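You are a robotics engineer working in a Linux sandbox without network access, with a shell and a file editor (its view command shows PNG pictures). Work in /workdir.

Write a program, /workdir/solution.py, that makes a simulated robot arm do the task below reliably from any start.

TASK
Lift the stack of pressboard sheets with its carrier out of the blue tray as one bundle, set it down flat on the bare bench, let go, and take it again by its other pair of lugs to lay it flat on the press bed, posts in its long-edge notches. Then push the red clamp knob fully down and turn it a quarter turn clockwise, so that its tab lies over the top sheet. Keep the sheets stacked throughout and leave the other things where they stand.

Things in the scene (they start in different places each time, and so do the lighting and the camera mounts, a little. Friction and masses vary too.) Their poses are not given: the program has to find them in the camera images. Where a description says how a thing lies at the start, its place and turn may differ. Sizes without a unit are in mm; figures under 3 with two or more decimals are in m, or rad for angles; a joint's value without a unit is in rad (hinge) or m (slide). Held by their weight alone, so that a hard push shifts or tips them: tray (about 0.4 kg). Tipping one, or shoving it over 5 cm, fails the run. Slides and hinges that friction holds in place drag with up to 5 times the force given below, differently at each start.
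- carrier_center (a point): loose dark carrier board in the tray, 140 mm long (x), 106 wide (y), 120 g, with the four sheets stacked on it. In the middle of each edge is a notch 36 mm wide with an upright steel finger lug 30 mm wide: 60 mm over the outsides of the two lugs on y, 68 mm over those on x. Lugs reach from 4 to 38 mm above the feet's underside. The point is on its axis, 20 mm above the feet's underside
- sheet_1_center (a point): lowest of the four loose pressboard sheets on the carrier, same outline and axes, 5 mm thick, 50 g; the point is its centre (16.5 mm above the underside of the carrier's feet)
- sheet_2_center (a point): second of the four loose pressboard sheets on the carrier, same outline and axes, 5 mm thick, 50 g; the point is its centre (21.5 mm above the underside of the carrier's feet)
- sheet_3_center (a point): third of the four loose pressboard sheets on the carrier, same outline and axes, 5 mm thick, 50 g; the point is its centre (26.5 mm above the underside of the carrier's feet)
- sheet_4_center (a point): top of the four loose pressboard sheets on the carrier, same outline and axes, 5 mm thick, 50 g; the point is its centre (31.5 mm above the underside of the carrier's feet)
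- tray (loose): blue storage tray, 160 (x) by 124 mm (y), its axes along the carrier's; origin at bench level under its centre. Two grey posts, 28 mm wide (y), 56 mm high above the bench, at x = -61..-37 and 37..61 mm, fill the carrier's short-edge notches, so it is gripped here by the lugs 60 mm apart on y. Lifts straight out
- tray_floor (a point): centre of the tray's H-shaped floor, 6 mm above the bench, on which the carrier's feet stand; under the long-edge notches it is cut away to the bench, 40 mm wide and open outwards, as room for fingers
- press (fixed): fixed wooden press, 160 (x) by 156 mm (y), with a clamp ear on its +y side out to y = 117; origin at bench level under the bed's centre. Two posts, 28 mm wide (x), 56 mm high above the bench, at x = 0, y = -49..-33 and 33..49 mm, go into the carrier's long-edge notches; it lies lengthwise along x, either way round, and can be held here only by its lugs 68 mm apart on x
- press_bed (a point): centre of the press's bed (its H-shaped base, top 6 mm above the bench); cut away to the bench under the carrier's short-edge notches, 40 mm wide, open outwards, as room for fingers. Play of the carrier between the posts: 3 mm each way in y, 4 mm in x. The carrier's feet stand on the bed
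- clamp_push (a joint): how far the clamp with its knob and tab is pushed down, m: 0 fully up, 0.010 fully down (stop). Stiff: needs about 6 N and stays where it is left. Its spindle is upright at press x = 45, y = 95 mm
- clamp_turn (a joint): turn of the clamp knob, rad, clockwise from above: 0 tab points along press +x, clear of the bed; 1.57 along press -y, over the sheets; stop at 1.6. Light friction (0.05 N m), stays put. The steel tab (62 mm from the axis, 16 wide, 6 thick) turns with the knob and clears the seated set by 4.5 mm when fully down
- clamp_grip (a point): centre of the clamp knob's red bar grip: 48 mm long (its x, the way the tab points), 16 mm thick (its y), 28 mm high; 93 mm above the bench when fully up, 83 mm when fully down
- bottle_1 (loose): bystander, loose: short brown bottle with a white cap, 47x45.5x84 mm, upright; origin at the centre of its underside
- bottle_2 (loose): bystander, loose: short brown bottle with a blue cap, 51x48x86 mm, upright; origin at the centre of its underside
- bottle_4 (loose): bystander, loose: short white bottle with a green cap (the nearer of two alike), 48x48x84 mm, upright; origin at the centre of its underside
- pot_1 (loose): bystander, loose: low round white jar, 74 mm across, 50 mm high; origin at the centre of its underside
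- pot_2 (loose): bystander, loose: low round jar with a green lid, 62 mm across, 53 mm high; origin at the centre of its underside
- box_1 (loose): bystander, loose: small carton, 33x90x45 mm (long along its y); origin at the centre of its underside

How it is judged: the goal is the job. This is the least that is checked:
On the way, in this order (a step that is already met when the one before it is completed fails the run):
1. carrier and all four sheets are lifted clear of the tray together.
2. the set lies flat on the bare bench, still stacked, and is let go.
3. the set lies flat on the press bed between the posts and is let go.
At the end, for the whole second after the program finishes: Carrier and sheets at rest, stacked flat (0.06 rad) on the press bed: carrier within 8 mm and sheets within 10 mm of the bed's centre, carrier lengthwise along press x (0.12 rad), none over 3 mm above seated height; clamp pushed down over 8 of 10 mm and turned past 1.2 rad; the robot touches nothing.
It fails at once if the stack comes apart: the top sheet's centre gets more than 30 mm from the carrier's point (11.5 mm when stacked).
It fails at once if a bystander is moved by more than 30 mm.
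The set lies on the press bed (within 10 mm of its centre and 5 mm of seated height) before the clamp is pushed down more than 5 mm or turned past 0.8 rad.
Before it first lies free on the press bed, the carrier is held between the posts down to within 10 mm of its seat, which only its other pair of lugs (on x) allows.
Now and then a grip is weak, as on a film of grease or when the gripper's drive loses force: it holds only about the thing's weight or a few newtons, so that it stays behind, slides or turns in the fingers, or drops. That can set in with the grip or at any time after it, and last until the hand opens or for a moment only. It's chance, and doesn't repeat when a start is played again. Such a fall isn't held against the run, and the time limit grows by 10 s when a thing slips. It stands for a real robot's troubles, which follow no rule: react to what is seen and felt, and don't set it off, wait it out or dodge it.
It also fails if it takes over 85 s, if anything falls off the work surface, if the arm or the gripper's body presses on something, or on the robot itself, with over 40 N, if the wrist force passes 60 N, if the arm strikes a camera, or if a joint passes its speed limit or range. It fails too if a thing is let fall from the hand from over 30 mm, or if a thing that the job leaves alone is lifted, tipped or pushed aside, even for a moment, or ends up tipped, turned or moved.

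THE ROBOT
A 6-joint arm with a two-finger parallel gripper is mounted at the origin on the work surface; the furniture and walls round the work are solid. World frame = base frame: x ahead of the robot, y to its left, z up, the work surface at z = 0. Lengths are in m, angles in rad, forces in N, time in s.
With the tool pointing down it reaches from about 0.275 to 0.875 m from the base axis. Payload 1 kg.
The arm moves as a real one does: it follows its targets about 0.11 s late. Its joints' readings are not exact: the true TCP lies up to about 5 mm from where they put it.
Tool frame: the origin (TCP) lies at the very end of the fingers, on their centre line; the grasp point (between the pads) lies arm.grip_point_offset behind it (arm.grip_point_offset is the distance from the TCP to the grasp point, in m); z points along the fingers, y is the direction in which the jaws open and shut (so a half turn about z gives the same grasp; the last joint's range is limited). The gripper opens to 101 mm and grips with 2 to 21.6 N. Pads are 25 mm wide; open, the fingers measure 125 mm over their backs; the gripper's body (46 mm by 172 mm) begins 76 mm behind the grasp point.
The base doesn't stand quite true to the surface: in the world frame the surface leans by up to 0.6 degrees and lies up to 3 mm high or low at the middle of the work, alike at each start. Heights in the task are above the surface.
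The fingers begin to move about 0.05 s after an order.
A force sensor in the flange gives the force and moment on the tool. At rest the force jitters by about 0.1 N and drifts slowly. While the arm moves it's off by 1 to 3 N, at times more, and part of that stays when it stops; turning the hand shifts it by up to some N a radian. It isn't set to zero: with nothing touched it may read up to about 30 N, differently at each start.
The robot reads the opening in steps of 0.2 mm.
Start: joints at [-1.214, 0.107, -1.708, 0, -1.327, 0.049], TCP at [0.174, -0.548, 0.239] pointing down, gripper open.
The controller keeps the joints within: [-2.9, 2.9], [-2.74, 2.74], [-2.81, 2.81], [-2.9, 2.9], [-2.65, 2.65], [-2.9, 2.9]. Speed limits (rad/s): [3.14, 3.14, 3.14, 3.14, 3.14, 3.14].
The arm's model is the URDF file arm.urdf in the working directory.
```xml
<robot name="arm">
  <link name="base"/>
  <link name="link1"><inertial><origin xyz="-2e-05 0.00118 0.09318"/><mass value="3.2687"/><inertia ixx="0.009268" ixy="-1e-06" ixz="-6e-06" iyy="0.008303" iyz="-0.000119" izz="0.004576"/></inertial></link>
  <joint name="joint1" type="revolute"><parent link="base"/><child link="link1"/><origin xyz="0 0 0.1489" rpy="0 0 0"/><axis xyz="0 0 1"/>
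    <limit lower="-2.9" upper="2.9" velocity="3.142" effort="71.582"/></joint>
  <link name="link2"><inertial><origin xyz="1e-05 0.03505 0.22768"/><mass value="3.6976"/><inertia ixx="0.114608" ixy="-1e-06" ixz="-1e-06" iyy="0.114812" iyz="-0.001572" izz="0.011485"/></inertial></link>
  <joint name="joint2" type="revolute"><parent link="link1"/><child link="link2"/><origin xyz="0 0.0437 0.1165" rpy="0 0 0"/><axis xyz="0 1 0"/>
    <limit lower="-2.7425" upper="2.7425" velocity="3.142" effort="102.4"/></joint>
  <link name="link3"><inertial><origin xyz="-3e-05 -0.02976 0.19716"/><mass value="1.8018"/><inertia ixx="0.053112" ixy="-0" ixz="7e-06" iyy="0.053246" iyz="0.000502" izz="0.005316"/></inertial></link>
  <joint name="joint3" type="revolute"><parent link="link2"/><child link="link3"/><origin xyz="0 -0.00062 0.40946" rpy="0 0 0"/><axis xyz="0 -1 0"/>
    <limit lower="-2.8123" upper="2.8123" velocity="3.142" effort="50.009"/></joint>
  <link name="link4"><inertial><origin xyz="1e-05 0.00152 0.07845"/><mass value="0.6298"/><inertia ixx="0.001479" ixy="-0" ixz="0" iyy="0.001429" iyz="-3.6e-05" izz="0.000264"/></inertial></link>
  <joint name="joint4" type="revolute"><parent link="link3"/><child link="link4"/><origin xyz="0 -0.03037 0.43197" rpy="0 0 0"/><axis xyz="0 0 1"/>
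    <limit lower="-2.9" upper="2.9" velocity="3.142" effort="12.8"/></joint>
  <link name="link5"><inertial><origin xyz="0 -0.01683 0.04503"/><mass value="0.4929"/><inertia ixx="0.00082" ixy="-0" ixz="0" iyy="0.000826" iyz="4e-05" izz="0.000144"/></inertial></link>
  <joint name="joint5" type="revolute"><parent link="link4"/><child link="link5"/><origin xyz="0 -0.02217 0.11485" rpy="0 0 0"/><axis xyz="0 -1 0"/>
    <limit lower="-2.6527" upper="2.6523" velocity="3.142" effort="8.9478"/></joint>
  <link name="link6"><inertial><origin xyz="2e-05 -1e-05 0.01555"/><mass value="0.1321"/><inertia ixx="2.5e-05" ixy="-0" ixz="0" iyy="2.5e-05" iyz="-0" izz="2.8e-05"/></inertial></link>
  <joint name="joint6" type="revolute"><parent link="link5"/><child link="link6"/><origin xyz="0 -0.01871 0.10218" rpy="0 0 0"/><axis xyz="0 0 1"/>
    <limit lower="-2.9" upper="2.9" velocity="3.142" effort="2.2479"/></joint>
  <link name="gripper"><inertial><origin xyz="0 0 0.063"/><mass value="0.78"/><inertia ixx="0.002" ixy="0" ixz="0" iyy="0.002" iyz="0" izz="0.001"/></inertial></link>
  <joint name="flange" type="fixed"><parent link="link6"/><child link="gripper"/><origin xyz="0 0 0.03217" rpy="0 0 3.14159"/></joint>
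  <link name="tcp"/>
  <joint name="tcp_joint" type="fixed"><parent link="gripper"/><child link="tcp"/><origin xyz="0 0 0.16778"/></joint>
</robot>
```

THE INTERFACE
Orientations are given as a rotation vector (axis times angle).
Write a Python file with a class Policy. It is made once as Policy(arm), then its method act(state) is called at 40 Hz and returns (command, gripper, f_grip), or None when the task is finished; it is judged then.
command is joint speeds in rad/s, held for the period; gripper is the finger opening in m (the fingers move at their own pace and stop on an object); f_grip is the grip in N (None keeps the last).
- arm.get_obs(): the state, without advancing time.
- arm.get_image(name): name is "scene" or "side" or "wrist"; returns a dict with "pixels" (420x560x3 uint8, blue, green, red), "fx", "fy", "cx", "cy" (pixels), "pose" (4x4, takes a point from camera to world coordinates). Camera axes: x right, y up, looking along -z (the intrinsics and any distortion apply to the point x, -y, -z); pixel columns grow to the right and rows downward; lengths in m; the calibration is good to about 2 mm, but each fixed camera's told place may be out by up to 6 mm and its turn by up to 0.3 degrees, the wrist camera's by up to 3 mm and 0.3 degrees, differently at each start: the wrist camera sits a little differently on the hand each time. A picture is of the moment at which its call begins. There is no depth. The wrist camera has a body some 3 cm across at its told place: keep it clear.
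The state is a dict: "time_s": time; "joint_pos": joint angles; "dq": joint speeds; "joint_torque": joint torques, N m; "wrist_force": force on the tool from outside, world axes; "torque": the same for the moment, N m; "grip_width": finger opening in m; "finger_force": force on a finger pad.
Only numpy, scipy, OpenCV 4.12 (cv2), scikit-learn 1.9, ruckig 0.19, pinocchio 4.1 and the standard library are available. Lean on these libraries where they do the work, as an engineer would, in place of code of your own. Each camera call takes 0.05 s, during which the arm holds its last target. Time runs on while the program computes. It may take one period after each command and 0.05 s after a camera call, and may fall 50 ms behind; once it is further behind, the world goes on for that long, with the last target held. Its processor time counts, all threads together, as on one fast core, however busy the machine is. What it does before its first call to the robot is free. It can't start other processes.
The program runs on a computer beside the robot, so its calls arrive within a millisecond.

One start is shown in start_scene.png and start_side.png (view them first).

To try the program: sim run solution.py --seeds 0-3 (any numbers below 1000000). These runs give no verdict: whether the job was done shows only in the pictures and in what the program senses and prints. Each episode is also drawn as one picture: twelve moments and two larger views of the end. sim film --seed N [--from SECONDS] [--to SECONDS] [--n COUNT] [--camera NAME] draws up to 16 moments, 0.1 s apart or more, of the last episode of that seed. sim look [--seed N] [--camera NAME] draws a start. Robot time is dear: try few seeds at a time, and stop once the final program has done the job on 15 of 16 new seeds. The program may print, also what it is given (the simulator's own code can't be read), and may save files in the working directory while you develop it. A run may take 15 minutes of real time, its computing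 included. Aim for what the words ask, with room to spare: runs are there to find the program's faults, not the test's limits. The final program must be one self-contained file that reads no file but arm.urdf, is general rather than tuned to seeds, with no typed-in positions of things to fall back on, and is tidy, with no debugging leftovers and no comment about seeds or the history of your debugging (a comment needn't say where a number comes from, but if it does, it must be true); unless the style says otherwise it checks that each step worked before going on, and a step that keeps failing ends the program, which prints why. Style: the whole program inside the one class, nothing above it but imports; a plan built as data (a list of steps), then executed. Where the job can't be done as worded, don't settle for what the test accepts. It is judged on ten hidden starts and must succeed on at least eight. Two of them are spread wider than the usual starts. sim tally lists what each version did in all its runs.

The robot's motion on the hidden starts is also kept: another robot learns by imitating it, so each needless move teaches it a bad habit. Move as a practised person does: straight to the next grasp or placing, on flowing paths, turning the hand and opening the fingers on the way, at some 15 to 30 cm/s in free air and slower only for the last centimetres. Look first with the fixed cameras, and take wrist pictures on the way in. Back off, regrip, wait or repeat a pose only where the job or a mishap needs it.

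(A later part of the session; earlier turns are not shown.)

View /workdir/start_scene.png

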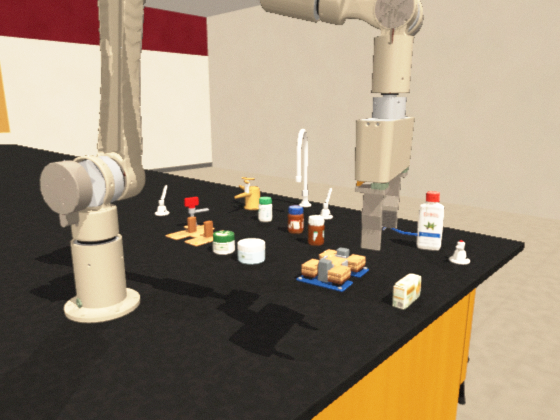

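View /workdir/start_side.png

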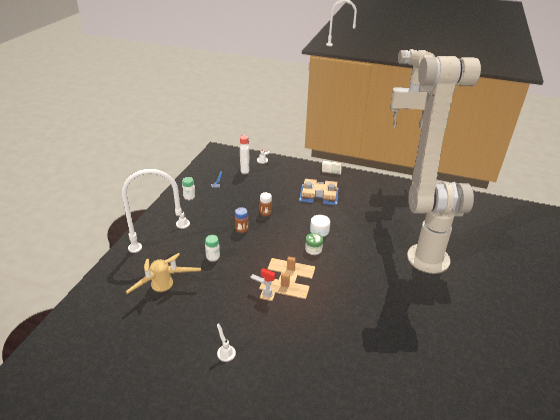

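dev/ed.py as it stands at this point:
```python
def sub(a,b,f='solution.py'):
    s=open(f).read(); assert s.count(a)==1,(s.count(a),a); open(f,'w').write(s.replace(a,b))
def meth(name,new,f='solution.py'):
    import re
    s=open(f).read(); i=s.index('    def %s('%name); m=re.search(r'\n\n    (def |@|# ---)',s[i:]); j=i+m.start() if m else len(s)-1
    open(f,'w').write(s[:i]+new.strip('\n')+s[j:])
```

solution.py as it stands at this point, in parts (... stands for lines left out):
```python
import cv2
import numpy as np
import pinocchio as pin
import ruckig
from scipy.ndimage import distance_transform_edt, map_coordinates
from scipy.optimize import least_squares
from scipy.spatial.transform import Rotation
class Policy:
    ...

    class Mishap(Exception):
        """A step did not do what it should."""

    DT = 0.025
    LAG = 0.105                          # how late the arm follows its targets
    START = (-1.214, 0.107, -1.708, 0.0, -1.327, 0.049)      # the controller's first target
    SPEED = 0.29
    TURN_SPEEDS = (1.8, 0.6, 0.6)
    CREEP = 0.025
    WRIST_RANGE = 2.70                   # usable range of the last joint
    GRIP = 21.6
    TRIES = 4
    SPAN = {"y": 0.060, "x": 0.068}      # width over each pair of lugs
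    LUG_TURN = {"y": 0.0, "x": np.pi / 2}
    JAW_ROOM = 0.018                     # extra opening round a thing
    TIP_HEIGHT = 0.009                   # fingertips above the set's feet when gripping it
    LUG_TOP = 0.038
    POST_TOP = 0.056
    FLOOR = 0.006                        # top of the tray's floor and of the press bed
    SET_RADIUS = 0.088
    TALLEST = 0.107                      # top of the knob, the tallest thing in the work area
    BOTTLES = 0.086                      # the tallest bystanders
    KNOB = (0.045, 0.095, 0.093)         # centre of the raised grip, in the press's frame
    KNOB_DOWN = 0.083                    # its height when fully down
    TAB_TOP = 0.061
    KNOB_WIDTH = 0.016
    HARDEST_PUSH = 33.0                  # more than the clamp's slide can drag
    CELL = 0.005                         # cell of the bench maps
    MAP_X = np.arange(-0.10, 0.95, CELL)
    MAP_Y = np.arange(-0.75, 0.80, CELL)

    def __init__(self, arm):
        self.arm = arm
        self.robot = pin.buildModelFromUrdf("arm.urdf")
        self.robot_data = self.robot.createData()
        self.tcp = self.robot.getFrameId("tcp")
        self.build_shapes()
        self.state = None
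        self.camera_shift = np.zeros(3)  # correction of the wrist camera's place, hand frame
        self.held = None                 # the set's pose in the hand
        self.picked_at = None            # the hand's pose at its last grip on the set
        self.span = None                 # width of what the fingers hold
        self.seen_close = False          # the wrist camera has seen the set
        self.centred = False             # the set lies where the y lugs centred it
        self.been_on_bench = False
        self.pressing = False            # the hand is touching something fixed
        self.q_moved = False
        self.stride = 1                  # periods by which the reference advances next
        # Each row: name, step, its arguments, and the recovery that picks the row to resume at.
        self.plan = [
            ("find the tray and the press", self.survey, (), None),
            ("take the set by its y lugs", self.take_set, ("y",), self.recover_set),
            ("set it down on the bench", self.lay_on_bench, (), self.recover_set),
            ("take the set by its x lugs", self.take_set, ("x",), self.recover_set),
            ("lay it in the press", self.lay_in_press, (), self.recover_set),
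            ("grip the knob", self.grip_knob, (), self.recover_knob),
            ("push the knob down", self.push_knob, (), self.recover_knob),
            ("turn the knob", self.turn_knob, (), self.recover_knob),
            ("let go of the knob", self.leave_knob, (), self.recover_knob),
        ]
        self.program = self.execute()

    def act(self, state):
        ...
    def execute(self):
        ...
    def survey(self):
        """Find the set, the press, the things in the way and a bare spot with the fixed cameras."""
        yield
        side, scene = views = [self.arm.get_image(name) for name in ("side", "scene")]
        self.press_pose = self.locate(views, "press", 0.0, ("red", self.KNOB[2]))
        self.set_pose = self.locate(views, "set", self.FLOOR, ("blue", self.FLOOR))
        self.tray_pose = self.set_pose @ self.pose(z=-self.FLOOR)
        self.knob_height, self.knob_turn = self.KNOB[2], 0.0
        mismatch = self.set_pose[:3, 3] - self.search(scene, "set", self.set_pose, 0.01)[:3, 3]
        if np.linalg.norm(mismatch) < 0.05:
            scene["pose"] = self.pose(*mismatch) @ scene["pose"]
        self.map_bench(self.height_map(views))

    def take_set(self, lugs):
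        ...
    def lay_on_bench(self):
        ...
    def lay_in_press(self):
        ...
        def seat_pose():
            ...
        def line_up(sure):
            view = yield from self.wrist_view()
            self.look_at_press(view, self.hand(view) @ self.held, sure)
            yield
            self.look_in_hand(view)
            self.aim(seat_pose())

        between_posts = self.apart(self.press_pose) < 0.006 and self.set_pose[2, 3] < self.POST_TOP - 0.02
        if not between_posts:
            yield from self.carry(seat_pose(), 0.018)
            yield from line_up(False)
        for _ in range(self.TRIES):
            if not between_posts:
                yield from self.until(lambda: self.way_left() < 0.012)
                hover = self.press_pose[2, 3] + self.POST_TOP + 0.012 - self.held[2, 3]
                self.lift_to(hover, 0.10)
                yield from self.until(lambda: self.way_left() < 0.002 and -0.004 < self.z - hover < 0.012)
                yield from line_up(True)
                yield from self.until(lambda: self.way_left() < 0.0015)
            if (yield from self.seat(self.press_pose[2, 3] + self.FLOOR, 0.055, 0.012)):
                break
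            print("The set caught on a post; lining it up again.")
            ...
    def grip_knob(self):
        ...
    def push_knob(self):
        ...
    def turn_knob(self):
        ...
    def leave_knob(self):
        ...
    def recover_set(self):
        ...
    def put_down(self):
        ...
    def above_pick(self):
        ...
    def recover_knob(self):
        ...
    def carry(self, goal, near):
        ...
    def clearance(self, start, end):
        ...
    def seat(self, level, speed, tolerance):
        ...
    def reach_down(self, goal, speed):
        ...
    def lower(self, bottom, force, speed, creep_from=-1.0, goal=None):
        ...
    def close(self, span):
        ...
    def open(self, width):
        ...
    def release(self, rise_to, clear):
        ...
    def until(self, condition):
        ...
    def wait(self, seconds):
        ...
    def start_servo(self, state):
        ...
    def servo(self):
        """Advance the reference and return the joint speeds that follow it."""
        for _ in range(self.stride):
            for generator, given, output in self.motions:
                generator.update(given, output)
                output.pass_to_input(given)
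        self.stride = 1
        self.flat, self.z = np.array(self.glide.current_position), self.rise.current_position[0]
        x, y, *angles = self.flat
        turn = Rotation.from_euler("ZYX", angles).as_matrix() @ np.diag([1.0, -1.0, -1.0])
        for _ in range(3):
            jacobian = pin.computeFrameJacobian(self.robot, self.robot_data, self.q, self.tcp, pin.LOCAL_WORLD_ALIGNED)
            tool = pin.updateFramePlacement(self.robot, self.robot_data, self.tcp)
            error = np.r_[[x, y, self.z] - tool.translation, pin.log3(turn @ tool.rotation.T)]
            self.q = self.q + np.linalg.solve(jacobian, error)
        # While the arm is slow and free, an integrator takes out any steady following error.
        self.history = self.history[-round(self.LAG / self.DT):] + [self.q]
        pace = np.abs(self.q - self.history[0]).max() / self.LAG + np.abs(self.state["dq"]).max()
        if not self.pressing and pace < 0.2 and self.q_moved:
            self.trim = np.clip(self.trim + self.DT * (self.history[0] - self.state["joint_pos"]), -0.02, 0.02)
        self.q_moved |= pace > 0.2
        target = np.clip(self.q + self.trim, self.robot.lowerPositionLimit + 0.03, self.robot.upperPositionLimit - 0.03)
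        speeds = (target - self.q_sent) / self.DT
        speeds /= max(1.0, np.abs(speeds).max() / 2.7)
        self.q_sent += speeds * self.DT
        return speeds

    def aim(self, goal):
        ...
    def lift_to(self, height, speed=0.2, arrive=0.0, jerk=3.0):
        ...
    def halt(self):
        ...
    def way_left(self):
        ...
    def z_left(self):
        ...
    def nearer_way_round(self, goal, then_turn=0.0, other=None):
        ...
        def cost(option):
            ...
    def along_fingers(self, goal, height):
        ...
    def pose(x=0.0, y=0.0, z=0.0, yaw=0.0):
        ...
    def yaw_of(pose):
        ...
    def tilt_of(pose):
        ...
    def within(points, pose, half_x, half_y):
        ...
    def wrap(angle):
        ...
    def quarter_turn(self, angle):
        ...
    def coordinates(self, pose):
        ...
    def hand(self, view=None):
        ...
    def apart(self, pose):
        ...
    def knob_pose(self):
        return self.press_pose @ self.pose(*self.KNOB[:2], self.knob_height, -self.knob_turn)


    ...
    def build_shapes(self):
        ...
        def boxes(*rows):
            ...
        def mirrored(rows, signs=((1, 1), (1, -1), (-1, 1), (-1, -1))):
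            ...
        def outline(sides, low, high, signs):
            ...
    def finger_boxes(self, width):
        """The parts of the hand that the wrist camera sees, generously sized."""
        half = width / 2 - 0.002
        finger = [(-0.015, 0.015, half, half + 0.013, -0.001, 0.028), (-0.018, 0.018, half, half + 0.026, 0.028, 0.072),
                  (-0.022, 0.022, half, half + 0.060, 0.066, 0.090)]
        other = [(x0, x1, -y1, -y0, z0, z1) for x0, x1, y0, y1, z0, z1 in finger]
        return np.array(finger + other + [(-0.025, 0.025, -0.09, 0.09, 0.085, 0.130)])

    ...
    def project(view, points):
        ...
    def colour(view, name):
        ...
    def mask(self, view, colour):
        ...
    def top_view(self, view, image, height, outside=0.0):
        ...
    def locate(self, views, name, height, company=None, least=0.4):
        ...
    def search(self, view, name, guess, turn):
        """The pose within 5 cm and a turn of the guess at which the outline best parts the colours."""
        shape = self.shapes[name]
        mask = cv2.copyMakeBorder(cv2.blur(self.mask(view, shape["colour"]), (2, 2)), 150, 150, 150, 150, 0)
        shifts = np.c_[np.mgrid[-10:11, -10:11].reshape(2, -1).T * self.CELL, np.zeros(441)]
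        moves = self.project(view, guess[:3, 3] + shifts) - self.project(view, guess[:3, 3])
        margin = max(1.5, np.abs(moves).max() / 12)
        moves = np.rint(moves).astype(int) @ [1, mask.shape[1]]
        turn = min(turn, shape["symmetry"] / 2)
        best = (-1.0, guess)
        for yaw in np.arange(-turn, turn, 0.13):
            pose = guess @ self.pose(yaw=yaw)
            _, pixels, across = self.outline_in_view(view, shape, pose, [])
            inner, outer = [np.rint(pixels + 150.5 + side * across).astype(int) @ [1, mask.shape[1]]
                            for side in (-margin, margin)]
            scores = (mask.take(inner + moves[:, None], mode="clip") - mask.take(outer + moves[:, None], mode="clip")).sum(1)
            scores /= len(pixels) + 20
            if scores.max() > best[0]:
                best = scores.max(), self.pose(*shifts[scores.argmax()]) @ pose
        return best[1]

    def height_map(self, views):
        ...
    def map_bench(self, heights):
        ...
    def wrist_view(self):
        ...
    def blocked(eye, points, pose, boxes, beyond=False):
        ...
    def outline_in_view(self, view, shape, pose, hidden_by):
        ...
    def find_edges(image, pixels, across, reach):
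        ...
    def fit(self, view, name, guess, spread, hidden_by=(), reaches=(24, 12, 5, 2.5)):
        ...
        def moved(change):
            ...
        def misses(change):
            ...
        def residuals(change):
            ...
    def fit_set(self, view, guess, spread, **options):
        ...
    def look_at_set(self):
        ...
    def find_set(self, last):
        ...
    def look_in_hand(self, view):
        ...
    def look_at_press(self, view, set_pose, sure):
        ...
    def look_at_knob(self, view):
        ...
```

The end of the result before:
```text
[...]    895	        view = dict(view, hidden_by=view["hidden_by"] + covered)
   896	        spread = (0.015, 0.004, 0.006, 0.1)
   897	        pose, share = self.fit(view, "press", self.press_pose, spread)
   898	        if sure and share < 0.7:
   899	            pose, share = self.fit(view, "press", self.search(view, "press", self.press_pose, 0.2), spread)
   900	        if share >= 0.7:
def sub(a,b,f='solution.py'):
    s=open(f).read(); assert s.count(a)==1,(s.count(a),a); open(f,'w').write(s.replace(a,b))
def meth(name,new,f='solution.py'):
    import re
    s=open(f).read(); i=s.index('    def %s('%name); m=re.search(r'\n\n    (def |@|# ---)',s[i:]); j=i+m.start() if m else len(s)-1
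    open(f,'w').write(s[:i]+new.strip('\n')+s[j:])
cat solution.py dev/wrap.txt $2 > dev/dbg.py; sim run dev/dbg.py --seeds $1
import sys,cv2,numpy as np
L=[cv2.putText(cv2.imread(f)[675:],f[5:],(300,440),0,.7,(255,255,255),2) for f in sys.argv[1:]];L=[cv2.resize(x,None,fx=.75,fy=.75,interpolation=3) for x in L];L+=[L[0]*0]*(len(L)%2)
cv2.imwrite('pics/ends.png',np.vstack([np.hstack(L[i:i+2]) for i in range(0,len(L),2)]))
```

```bash
cd /workdir && cat -n solution.py | sed -n 900,960p; cat dev/wrap.txt; sim tally | tail -40
```

```text
   900	        if share >= 0.7:
   901	            self.press_pose = pose
   902	        elif sure:
   903	            raise self.Mishap("the press is not seen where it should be")
   904	
   905	    def look_at_knob(self, view):
   906	        """Update how far the knob is turned. Returns the height at which it is seen, or None."""
   907	        for turn in (0.0, -0.35, 0.35, -0.7, 0.7):
   908	            pose, share = self.fit(view, "knob", self.knob_pose() @ self.pose(yaw=turn), (0.001, 0.008, 0.002, 0.3),
   909	                                   reaches=(12, 6, 3))
   910	            if share > 0.5:
   911	                seen = np.linalg.inv(self.press_pose) @ pose
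   912	                self.knob_turn = self.quarter_turn(-self.yaw_of(seen))
   913	                return np.clip(seen[2, 3], self.KNOB_DOWN, self.KNOB[2])
   914	        return None

import pickle,time
Base=Policy;VERBOSE=False
def _s(T): return "xyz %6.1f %6.1f %6.1f ypr %6.1f %5.1f %5.1f"%(*T[:3,3]*1000,*Rotation.from_matrix(T[:3,:3]).as_euler('ZYX',degrees=True))
class Policy(Base):
    def __init__(s,arm):
        super().__init__(arm); s.log=[]; s.fits=[]; s.step=''; s.key=0; s.ts=[]; s.minc=1; s.weak=[]; s.lat=0
        def w(n,f):
            def g(*a):
                s.step=n; s.ts.append(round(s.state['time_s'],1)); yield from f(*a)
            return g
        s.plan=[(n,w(n,f),a,r) for n,f,a,r in s.plan]
    def fit(s,view,name,guess,spread,hidden_by=(),**k):
        T,q=super().fit(view,name,guess,spread,hidden_by,**k)
        if 'joint_pos' in view:
            h=s.hand(view)
            if q<0.85 and name!='knob' or name=='knob' or VERBOSE or (name=='set' and s.span and abs((np.linalg.inv(h)@T)[2,3]+.0095)>.003): print("   %.2f %-5s %s q %.2f | in hand %s"%(s.state['time_s'],name,_s(T),q,_s(np.linalg.inv(h)@T)))
        elif not s.key: s.key=int(1e6*view['pose'][0,3])
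        s.fits.append(dict(t=s.state['time_s'],view={a:b for a,b in view.items() if a not in('wood','red','blue')},name=name,guess=guess,spread=spread,hb=list(hidden_by),T=T,q=q,k=k))
        return T,q
    def act(s,st):
        r=super().act(st)
        s.log.append(dict(st,step=s.step,ref=np.r_[s.flat,s.z],hand=s.hand(),trim=s.trim.copy(),open=s.opening))
        if s.span and s.held is not None:
            T=s.hand()@s.held
            if min(np.linalg.norm(T[:2,3]-p[:2,3]) for p in(s.tray_pose,s.press_pose))>.012:
                c=s.things[s.within(s.things,T,.07,.053),2]
                if len(c): s.minc=min(s.minc,T[2,3]-s.tray_pose[2,3]-c.max())
        if s.span and st['finger_force']<15: s.weak.append((round(st['time_s'],2),round(st['finger_force'],1)))
        if r is None or (st['time_s']>80 and len(s.log)%40==0):
            f='data/run_%d_%d.pkl'%(s.key,time.time()%1e5);print(f,'shift',(s.camera_shift*1000).round(1),s.ts,'minclear %.0f'%(s.minc*1e3),'maxq6 %.2f'%max(abs(l['joint_pos'][5]) for l in s.log),'weak',len(s.weak),s.weak[:6]); pickle.dump((s.log,s.fits),open(f,'wb'))
        return r
version 1, dev/grab.py: 16 runs, on seeds 0-15; peak wrist force 0 N, highest fall 0 mm, largest shift of a thing to be left alone 0 mm
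version 2, dev/fly.py: 2 runs, on seeds 0-1; peak wrist force 9 N, highest fall 0 mm, largest shift of a thing to be left alone 0 mm
version 3, dev/dbg.py: 2 runs, on seeds 0-1; peak wrist force 13 N, highest fall 1 mm, largest shift of a thing to be left alone 2 mm
version 4, dev/dbg.py: 3 runs, on seeds 2-4; peak wrist force 34 N, highest fall 2 mm, largest shift of a thing to be left alone 3 mm
version 5, dev/hook_5.py: 1 runs, on seeds 5; peak wrist force 12 N, highest fall 57 mm, largest shift of a thing to be left alone 0 mm
version 6, dev/hook_6.py: 1 runs, on seeds 6; peak wrist force 21 N, highest fall 47 mm, largest shift of a thing to be left alone 3 mm
version 7, dev/dbg.py: 8 runs, on seeds 7-14; peak wrist force 25 N, highest fall 2 mm, largest shift of a thing to be left alone 1 mm
version 8, dev/hook_10.py: 1 runs, on seeds 10; peak wrist force 4 N, highest fall 78 mm, largest shift of a thing to be left alone 0 mm
version 9, dev/hook_5.py: 1 runs, on seeds 5; peak wrist force 18 N, highest fall 30 mm, largest shift of a thing to be left alone 0 mm
version 10, dev/hook_10.py: 1 runs, on seeds 10; peak wrist force 30 N, highest fall 27 mm, largest shift of a thing to be left alone 1 mm
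version 11, dev/hook_5.py: 1 runs, on seeds 5; peak wrist force 42 N, highest fall 25 mm, largest shift of a thing to be left alone 0 mm
version 12, dev/hook_15.py: 1 runs, on seeds 15; peak wrist force 15 N, highest fall 22 mm, largest shift of a thing to be left alone 2 mm
The program as it stands hasn't run.
```

```bash
cd /workdir && cat > /tmp/e.py <<'EOF'
import sys; sys.path.insert(0,'dev')
from ed import *
sub('''    SPEED = 0.29
    TURN_SPEEDS = (1.8, 0.6, 0.6)
    CREEP = 0.025
''','''    SPEED = 0.29                         # in free air
    TURN_SPEEDS = (1.8, 0.6, 0.6)        # yaw, pitch, roll
    CREEP = 0.025                        # while feeling for a contact
''')
sub('''    TAB_TOP = 0.061
''','''    TAB_TOP = 0.061                      # top of the raised tab
''')
sub('''        self.been_on_bench = False
''','''        self.been_on_bench = False       # the set has lain free on the bare bench
''')
sub('''        self.q_moved = False
''','''        self.under_way = False           # the arm has left its start
''')
sub("pace < 0.2 and self.q_moved","pace < 0.2 and self.under_way")
sub("self.q_moved |= pace","self.under_way |= pace")
sub('''        mismatch = self.set_pose[:3, 3] - self.search(scene''','''        # Bring the scene camera into line with the side camera before their pictures are combined.
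        mismatch = self.set_pose[:3, 3] - self.search(scene''')
sub('''-self.knob_turn)


    # ---''','''-self.knob_turn)

    # ---''')
sub('''            print("The set caught on a post; lining it up again.")''','''            print("The set caught on a post.")''')
sub('''            scores = (mask.take(inner + moves[:, None], mode="clip") - mask.take(outer + moves[:, None], mode="clip")).sum(1)
            scores /= len(pixels) + 20
''','''            steps = mask.take(inner + moves[:, None], mode="clip") - mask.take(outer + moves[:, None], mode="clip")
            scores = steps.sum(1) / (len(pixels) + 20)
''')
sub('''        finger = [(-0.015, 0.015, half, half + 0.013, -0.001, 0.028), (-0.018, 0.018, half, half + 0.026, 0.028, 0.072),
''','''        finger = [(-0.015, 0.015, half, half + 0.013, -0.001, 0.028),
                  (-0.018, 0.018, half, half + 0.026, 0.028, 0.072),
''')
EOF
python /tmp/e.py && awk 'length>120{print FNR": "length}' solution.py; python -m pyflakes solution.py; sim run solution.py --seeds 100-103
```

```text
seed 100: ran (26.57 s, 0.33 s of it while the program computed)
  peaks (forces smoothed over 0.04 s; joint_speed as a share of its limit): {'wrist_N': 26.41, 'joint_speed': 0.57}
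  printed:
    6.5 s: could not take the set by its y lugs: the set slides in the fingers
    While putting the set down: the grip is lost
    The set lies in the press and is clamped.
seed 101: ran (22.41 s, 0.23 s of it while the program computed)
  peaks (forces smoothed over 0.04 s; joint_speed as a share of its limit): {'wrist_N': 24.37, 'joint_speed': 0.61}
  printed:
    The set lies in the press and is clamped.
seed 102: ran (24.09 s, 0.22 s of it while the program computed)
  peaks (forces smoothed over 0.04 s; joint_speed as a share of its limit): {'wrist_N': 24.31, 'joint_speed': 0.57}
  printed:
    The set lies in the press and is clamped.
seed 103: ran (22.09 s, 0.19 s of it while the program computed)
  peaks (forces smoothed over 0.04 s; joint_speed as a share of its limit): {'wrist_N': 24.92, 'joint_speed': 0.58}
  printed:
    The set lies in the press and is clamped.
seed 100 drawn, picture: /workdir/pics/film_42_100.png
seed 101 drawn, picture: /workdir/pics/film_42_101.png
seed 102 drawn, picture: /workdir/pics/film_42_102.png
seed 103 drawn, picture: /workdir/pics/film_42_103.png
4 run
```

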